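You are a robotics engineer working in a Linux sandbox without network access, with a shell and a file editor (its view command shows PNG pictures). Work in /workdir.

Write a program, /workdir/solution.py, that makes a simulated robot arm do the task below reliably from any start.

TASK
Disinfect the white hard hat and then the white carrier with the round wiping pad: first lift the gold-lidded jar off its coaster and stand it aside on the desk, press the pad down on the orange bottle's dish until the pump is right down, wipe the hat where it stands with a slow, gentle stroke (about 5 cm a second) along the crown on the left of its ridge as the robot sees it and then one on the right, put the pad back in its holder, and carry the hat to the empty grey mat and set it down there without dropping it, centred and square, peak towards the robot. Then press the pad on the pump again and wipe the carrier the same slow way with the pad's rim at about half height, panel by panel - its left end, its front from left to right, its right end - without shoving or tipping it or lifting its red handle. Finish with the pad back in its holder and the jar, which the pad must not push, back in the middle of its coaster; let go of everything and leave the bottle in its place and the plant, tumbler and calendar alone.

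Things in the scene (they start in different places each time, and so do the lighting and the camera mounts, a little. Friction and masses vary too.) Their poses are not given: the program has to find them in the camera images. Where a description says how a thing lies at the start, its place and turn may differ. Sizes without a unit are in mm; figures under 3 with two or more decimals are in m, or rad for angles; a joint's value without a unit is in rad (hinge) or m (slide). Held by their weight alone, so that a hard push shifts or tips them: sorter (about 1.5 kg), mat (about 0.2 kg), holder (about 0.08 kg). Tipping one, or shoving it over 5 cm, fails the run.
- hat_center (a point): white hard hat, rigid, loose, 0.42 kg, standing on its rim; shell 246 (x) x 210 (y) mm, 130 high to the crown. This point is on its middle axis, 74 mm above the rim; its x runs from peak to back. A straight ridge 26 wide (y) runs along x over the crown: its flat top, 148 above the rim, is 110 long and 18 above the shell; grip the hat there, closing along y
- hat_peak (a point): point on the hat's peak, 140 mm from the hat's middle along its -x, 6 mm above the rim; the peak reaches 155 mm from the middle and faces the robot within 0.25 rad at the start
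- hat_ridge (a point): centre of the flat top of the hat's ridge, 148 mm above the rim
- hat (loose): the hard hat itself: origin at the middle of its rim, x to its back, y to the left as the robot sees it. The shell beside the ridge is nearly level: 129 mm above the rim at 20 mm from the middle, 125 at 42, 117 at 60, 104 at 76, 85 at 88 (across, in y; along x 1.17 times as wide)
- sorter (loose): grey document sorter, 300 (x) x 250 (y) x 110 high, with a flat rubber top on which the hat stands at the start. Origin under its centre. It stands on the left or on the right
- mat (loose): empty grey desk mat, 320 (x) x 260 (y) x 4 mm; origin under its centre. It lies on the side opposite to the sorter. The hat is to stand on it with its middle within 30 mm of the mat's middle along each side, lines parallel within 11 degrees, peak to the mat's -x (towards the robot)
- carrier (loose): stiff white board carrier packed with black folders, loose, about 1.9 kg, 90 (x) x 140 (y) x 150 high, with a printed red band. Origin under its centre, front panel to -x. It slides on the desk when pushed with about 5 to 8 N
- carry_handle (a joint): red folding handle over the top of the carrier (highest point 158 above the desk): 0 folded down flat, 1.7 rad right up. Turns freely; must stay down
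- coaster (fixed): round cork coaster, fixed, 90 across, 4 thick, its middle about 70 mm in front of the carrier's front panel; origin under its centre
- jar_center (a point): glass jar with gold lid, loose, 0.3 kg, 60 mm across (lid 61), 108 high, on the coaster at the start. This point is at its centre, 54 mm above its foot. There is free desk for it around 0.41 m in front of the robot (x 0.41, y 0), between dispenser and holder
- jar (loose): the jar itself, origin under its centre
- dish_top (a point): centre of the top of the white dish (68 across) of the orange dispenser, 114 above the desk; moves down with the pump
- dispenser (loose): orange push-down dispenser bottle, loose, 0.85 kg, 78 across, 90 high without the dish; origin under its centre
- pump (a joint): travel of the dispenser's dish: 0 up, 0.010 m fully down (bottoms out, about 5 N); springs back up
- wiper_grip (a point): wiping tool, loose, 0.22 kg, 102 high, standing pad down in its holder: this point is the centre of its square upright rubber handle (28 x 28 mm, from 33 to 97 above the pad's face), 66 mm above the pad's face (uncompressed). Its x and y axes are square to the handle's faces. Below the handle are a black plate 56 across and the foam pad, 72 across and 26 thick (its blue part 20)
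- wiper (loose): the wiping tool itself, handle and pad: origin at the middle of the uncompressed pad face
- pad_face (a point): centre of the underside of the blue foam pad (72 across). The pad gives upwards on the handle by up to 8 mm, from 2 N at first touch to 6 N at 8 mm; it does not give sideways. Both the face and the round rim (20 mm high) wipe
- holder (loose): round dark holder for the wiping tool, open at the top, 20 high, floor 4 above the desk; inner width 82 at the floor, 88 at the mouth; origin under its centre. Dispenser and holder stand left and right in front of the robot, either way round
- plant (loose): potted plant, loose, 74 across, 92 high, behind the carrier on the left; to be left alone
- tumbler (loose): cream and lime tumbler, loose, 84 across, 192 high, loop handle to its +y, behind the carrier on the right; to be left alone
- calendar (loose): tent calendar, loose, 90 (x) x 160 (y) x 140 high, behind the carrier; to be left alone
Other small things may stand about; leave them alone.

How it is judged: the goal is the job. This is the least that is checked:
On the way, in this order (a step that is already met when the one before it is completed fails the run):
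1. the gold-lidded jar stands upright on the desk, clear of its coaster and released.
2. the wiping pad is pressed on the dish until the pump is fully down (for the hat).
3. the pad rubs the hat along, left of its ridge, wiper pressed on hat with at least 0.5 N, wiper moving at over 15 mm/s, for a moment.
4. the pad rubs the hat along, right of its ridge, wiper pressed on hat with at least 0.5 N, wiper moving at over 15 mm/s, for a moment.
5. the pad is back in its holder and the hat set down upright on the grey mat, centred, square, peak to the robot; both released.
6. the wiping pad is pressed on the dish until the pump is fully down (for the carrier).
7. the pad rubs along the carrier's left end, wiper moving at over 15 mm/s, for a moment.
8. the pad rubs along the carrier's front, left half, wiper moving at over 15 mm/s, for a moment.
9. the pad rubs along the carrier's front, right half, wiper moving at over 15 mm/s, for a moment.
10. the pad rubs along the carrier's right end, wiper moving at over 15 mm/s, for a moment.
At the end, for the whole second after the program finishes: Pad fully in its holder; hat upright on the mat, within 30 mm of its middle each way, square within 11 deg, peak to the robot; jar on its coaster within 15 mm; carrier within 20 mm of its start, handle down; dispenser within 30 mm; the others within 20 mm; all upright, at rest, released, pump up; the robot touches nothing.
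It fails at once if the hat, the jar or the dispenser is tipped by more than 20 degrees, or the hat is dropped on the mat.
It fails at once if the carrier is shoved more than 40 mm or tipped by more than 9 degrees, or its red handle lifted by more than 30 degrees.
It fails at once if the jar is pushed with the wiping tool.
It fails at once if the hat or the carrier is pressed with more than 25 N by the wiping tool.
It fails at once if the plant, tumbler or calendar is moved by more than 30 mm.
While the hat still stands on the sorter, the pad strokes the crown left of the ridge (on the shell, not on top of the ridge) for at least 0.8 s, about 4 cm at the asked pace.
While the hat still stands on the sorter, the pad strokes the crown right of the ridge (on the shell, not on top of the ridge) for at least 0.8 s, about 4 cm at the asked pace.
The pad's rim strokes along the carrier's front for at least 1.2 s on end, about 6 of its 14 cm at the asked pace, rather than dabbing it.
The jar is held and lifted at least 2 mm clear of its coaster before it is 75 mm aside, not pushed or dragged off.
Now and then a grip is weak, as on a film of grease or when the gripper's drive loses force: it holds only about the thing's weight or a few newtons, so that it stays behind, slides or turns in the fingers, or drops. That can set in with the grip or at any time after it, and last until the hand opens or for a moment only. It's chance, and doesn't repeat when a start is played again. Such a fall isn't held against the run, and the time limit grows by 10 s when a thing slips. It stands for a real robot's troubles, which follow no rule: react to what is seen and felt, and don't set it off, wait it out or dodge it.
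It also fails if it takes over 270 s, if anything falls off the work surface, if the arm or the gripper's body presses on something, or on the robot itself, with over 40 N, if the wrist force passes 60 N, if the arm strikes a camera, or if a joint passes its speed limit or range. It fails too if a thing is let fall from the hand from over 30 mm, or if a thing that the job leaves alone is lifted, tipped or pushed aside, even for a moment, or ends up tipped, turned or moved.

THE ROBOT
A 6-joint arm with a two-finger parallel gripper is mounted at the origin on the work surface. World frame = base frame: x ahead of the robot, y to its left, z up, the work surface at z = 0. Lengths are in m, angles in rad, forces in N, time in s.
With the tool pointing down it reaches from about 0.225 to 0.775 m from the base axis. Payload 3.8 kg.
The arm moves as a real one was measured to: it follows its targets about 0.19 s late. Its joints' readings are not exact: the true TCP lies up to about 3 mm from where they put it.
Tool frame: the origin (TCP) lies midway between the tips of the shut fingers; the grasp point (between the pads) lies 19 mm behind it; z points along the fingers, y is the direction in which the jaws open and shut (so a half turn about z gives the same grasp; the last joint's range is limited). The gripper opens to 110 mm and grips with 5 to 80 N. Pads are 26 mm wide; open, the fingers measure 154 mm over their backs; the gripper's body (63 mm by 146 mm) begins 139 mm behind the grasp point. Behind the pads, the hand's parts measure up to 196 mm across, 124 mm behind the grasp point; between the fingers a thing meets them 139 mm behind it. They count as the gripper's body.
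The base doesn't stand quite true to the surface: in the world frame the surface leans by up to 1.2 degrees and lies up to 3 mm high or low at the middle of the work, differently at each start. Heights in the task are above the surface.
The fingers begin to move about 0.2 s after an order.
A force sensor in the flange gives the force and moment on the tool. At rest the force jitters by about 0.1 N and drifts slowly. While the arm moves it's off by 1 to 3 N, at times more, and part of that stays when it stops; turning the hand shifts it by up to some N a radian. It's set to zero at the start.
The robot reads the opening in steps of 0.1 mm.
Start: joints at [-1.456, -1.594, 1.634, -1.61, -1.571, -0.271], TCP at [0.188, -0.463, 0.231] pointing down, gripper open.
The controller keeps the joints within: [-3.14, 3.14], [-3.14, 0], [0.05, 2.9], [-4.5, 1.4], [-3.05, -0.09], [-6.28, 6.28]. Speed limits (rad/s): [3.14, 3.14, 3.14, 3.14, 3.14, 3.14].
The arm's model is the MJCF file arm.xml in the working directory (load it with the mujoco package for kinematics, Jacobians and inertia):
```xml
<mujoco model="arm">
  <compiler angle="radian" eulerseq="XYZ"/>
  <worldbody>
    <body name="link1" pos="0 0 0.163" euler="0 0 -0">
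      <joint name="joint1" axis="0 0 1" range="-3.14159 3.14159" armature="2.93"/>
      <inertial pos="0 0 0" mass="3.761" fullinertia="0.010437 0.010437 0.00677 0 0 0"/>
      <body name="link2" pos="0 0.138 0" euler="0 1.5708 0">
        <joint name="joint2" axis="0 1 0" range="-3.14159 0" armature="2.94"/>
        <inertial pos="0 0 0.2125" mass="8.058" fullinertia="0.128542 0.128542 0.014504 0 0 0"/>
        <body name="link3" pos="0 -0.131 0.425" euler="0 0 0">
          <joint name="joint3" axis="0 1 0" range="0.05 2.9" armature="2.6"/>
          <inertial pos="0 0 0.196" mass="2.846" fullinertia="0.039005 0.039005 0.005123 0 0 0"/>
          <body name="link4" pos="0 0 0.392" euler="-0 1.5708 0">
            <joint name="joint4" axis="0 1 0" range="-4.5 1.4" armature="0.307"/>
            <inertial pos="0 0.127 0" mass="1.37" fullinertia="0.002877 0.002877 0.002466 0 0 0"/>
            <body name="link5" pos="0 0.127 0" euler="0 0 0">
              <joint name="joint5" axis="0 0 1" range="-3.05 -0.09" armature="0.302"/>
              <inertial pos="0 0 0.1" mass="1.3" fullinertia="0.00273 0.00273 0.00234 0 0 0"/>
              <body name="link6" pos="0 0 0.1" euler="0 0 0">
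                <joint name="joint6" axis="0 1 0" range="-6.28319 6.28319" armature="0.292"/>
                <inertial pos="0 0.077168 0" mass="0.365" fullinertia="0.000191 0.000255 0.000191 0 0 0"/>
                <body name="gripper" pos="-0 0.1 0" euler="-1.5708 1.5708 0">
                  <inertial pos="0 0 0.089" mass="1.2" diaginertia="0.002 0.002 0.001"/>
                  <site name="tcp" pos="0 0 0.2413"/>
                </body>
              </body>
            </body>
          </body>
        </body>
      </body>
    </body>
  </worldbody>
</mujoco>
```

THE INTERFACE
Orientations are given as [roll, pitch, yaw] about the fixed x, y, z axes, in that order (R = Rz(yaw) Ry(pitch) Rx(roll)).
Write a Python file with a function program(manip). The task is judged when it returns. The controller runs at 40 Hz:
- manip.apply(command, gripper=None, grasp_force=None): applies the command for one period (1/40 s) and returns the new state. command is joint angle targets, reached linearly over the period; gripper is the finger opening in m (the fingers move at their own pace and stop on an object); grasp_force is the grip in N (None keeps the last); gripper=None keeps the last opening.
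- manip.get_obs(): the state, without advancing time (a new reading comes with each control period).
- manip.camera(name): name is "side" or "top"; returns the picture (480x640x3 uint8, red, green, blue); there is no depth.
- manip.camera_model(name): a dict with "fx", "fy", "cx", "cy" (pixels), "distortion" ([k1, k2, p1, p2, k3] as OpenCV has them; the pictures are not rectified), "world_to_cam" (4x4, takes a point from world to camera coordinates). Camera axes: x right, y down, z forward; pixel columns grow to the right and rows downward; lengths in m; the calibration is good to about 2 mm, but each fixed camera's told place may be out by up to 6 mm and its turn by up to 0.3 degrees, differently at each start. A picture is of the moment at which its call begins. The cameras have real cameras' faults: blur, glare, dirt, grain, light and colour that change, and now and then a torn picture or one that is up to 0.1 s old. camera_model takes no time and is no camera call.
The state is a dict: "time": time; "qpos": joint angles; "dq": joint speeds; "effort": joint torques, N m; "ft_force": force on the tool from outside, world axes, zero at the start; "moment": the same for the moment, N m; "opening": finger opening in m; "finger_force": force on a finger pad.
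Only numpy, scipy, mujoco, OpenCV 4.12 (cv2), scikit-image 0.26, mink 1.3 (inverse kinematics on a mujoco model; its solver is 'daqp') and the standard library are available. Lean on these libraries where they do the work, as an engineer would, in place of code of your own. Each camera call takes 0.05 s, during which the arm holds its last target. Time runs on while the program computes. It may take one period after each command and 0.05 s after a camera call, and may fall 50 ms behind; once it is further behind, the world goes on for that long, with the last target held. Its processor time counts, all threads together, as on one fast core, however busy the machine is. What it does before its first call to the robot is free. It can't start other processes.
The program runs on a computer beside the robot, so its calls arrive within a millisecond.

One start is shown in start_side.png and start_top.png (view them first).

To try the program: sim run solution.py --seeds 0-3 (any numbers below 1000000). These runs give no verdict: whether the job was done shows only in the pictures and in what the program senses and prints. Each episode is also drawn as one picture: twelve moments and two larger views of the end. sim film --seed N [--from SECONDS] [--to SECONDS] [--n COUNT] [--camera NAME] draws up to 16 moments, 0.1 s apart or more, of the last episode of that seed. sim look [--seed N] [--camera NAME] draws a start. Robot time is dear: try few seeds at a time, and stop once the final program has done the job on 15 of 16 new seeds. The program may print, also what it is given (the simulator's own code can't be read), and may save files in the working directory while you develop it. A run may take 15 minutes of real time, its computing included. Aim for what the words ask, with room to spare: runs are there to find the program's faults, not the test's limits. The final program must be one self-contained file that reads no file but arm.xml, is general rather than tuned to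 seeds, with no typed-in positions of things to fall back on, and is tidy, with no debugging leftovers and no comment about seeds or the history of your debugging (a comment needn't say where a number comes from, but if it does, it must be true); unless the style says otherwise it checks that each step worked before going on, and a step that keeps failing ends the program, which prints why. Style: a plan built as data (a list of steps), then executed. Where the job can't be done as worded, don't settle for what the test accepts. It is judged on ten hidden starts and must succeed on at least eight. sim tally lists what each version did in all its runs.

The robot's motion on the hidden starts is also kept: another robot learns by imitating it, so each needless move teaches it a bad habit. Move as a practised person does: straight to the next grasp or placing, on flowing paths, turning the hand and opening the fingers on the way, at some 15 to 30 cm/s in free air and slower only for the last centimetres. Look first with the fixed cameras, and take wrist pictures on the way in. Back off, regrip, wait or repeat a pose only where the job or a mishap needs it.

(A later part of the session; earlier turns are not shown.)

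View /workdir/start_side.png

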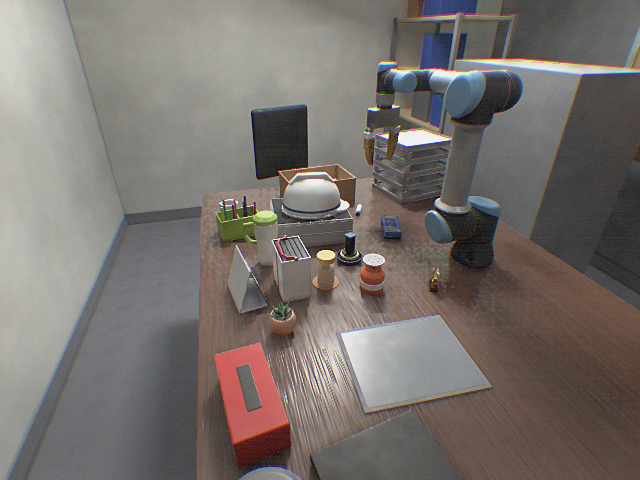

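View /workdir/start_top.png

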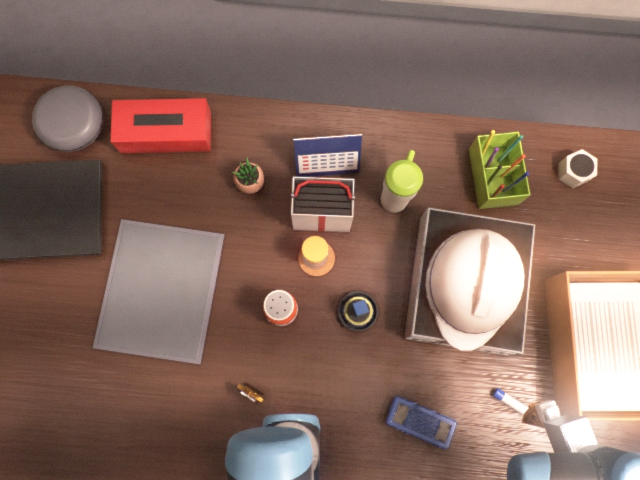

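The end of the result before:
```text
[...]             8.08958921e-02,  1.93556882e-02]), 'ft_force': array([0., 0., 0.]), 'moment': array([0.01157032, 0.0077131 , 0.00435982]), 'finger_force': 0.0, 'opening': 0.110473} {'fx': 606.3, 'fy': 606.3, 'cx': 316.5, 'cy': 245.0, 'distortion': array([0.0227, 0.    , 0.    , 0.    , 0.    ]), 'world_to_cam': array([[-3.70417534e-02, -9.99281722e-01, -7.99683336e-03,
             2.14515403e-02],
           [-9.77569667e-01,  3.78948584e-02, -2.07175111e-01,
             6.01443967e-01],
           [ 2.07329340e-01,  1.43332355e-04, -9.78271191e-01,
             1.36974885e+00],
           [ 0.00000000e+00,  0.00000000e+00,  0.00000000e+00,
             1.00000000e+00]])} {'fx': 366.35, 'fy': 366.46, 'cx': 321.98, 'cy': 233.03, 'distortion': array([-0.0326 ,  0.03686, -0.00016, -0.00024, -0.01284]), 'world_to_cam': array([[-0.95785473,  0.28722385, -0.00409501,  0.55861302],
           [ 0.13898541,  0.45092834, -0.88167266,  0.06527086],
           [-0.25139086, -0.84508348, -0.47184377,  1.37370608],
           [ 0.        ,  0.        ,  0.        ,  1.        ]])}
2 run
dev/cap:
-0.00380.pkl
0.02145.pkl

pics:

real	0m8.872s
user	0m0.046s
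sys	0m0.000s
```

```bash
cd /workdir; rm dev/cap/*; sed -i 's/print(key.*/print(key)/' dev/cap.py; sim run dev/cap.py --seeds 0-23 > dev/cap.log; python - <<'E'
import re,os
t=open('dev/cap.log').read()
for s,k in re.findall(r'seed (\d+):.*?printed:\s+(\S+)',t,re.S):
    os.rename(f'dev/cap/{k}.pkl',f'dev/cap/s{s}.pkl')
import pickle,cv2,numpy as np
for c in('top','side'):
  for b in range(2):
    im=[pickle.load(open(f'dev/cap/s{s}.pkl','rb'))[c][0] for s in range(12*b,12*b+12)]
    cv2.imwrite(f'dev/{c}{b}.png',np.vstack([np.hstack(im[i*3:i*3+3]) for i in range(4)])[...,::-1])
E
ls dev/cap pics; tail -5 dev/cap.log
```

View /workdir/dev/top0.png

View /workdir/dev/side0.png

```text
dev/cap:
s0.pkl
s1.pkl
s10.pkl
s11.pkl
s12.pkl
s13.pkl
s14.pkl
s15.pkl
s16.pkl
s17.pkl
s18.pkl
s19.pkl
s2.pkl
s20.pkl
s21.pkl
s22.pkl
s23.pkl
s3.pkl
s4.pkl
s5.pkl
s6.pkl
s7.pkl
s8.pkl
s9.pkl

pics:
seed 23: ran (1.8 s)
  peaks (forces smoothed over 0.04 s; joint_speed as a share of its limit): {'wrist_N': 0.03, 'joint_speed': 0.0}
  printed:
    -0.02334
24 run
```

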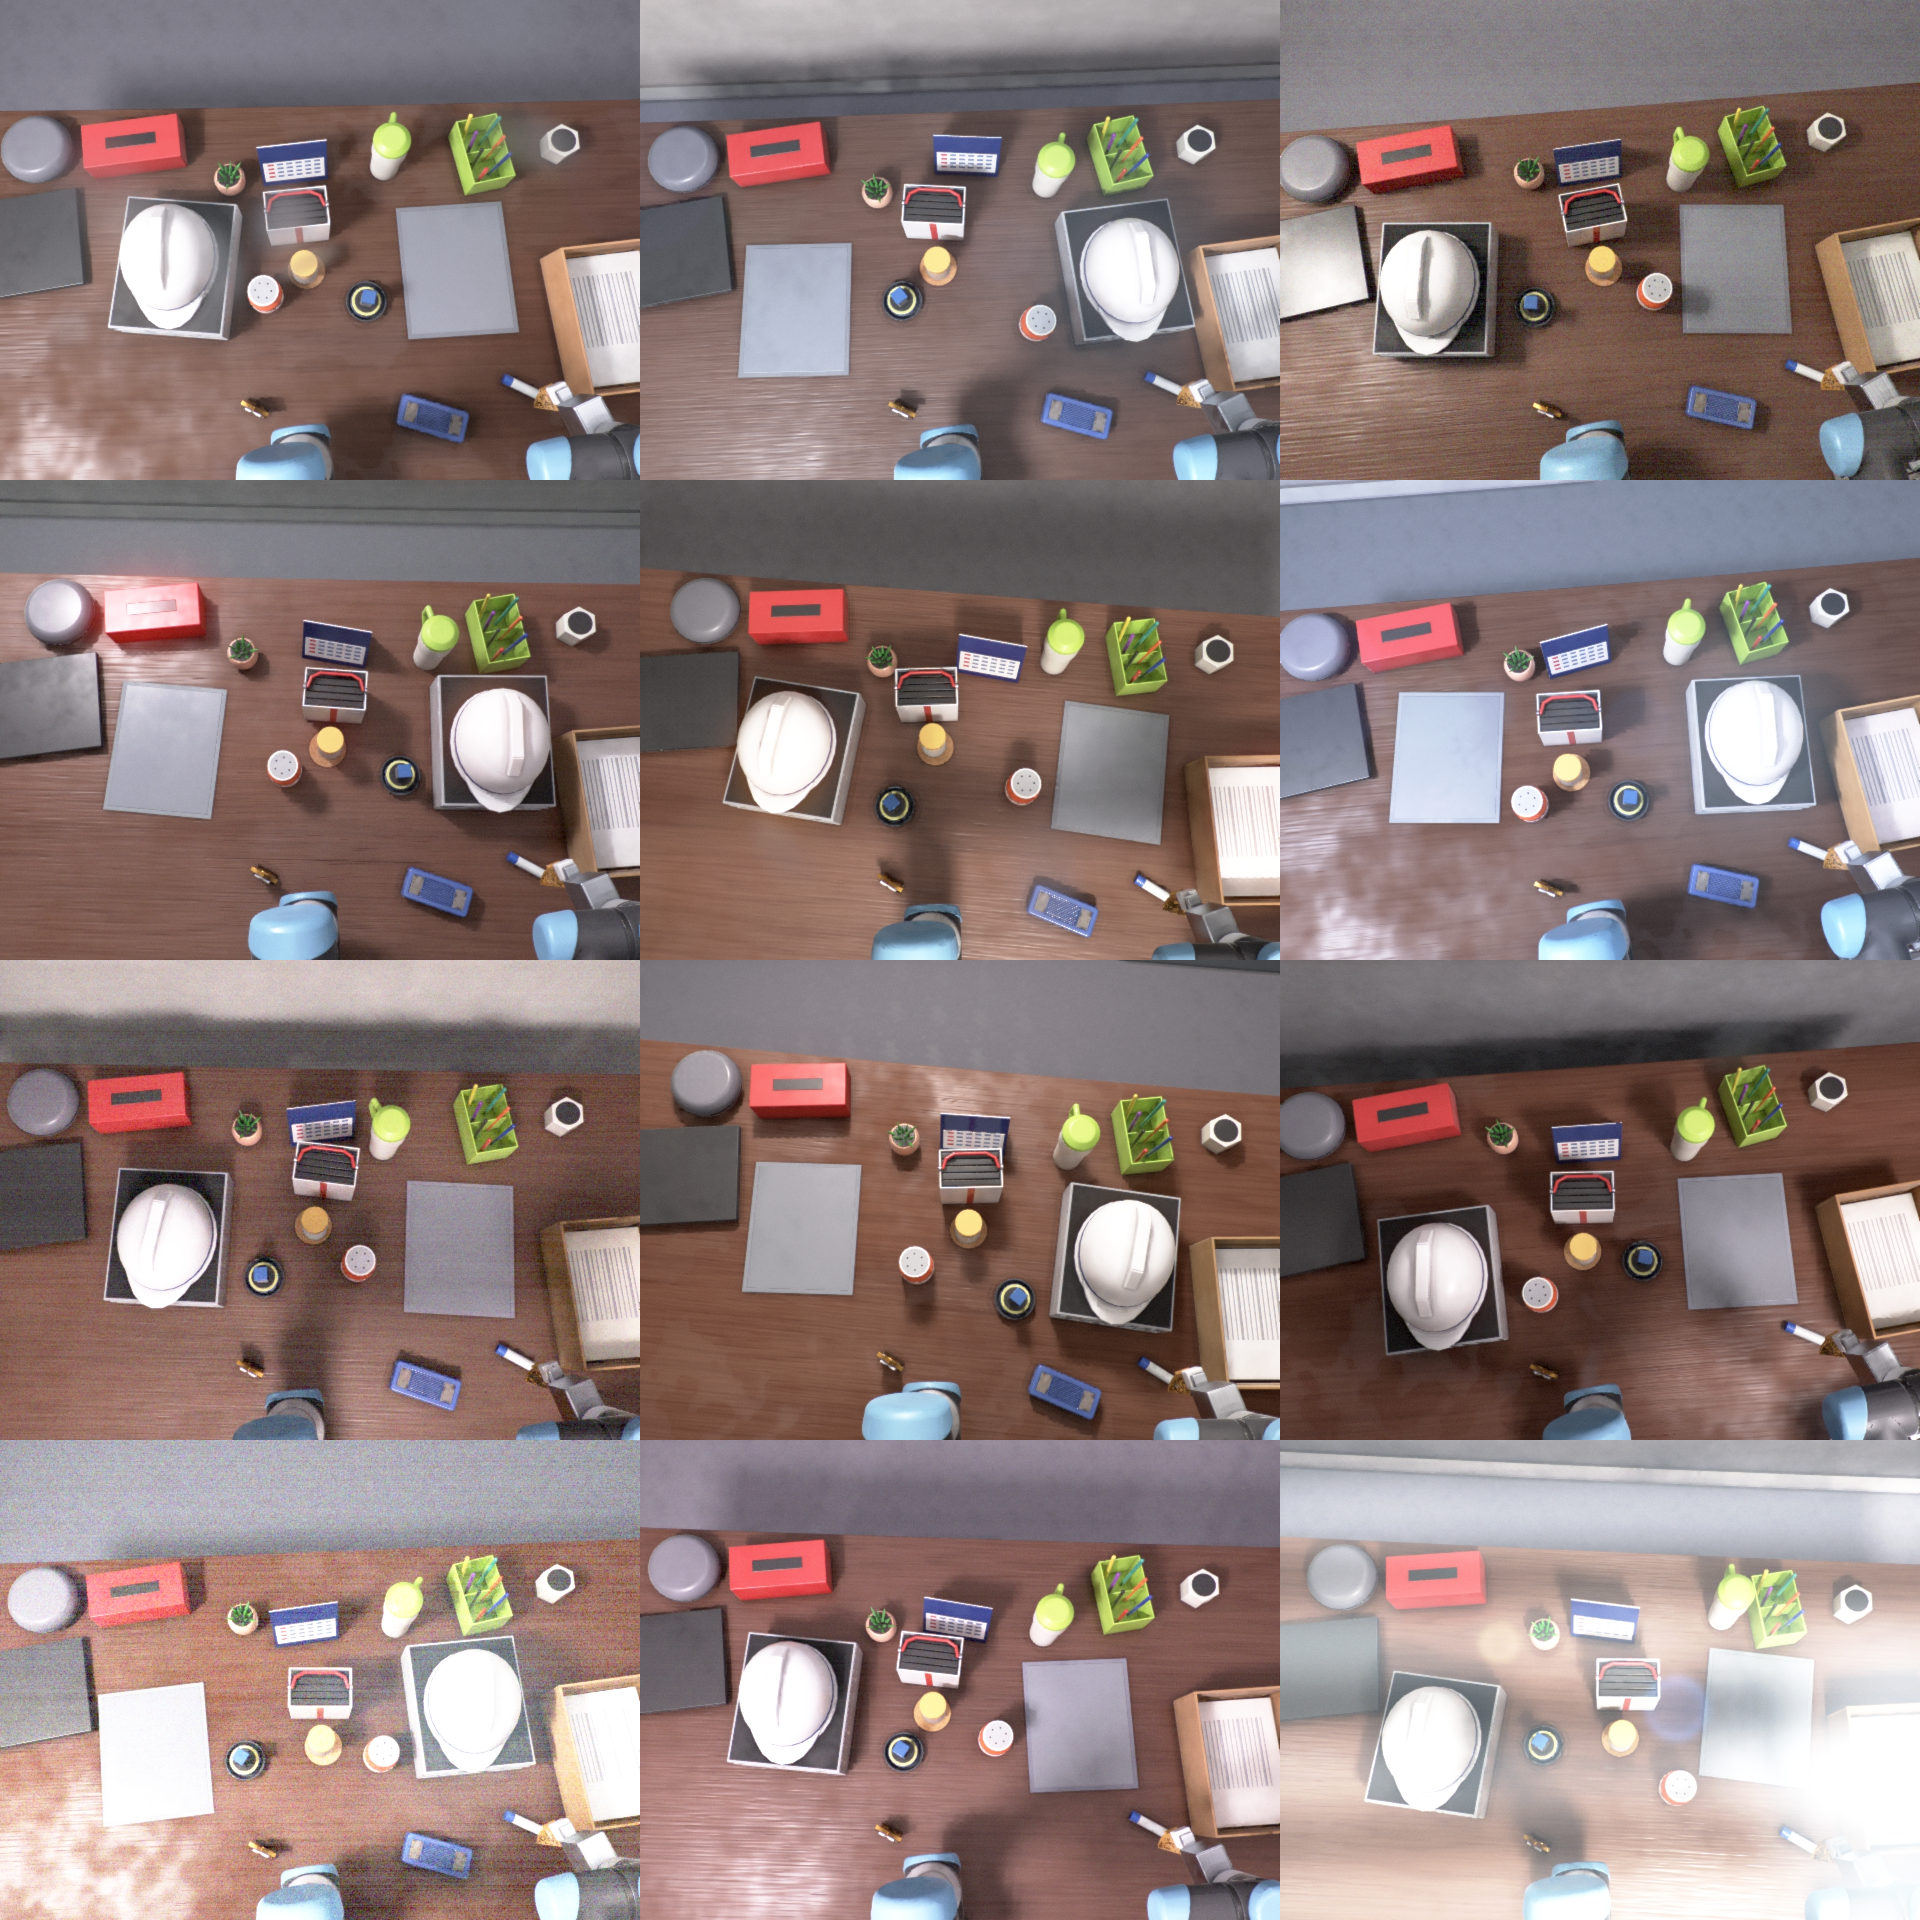

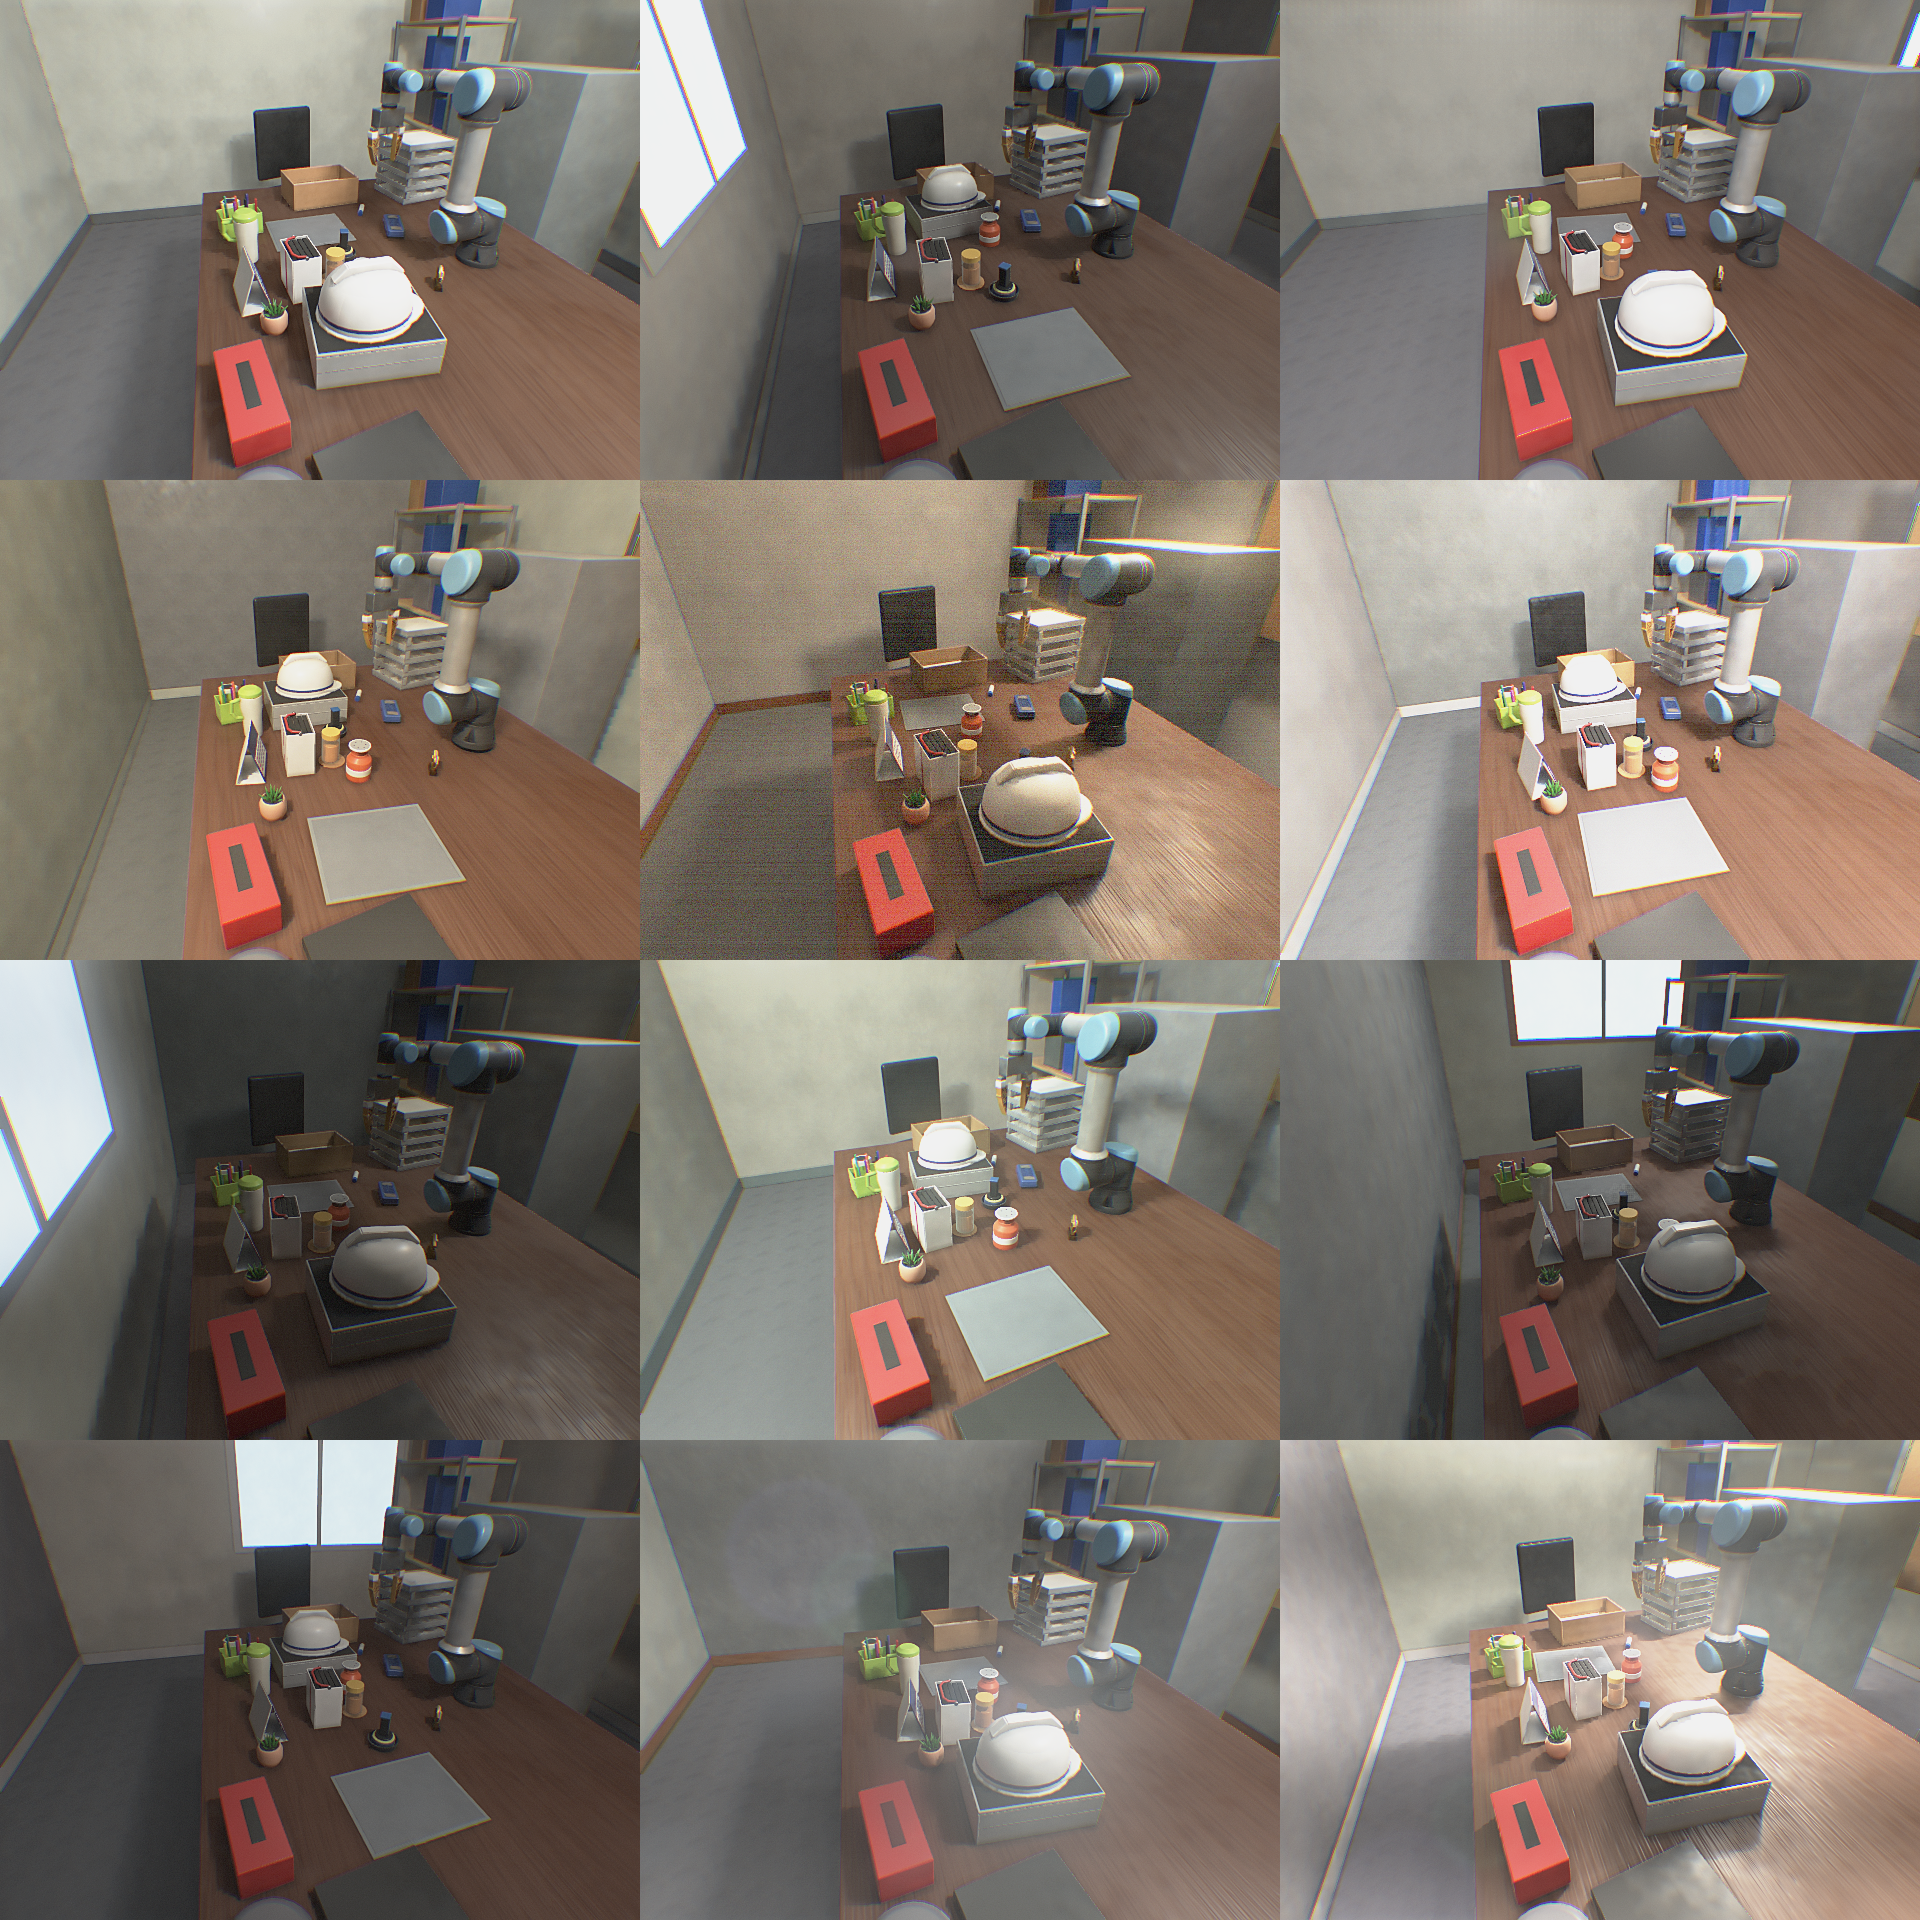

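```bash
cd /workdir; python - <<'E'
import pickle,cv2,numpy as np
ims=[]
for s in (3,8,9,11):
    d=pickle.load(open(f'dev/cap/s{s}.pkl','rb'))
    im=np.median(d['top'],0).astype(np.uint8)
    ims.append(cv2.resize(im[130:400,210:560] if s in(3,9) else im[130:400,80:430],None,fx=2.8,fy=2.8,interpolation=cv2.INTER_CUBIC))
cv2.imwrite('dev/z.png',np.vstack([np.hstack(ims[:2]),np.hstack(ims[2:])])[...,::-1])
ims=[]
for s in (3,7,2,8):
    d=pickle.load(open(f'dev/cap/s{s}.pkl','rb'))
    im=np.median(d['side'],0).astype(np.uint8)
    ims.append(cv2.resize(im[160:400,210:490],None,fx=3.4,fy=3.4,interpolation=cv2.INTER_CUBIC))
cv2.imwrite('dev/z2.png',np.vstack([np.hstack(ims[:2]),np.hstack(ims[2:])])[...,::-1])
E
```

View /workdir/dev/z.png

View /workdir/dev/z2.png

View /workdir/dev/top1.png

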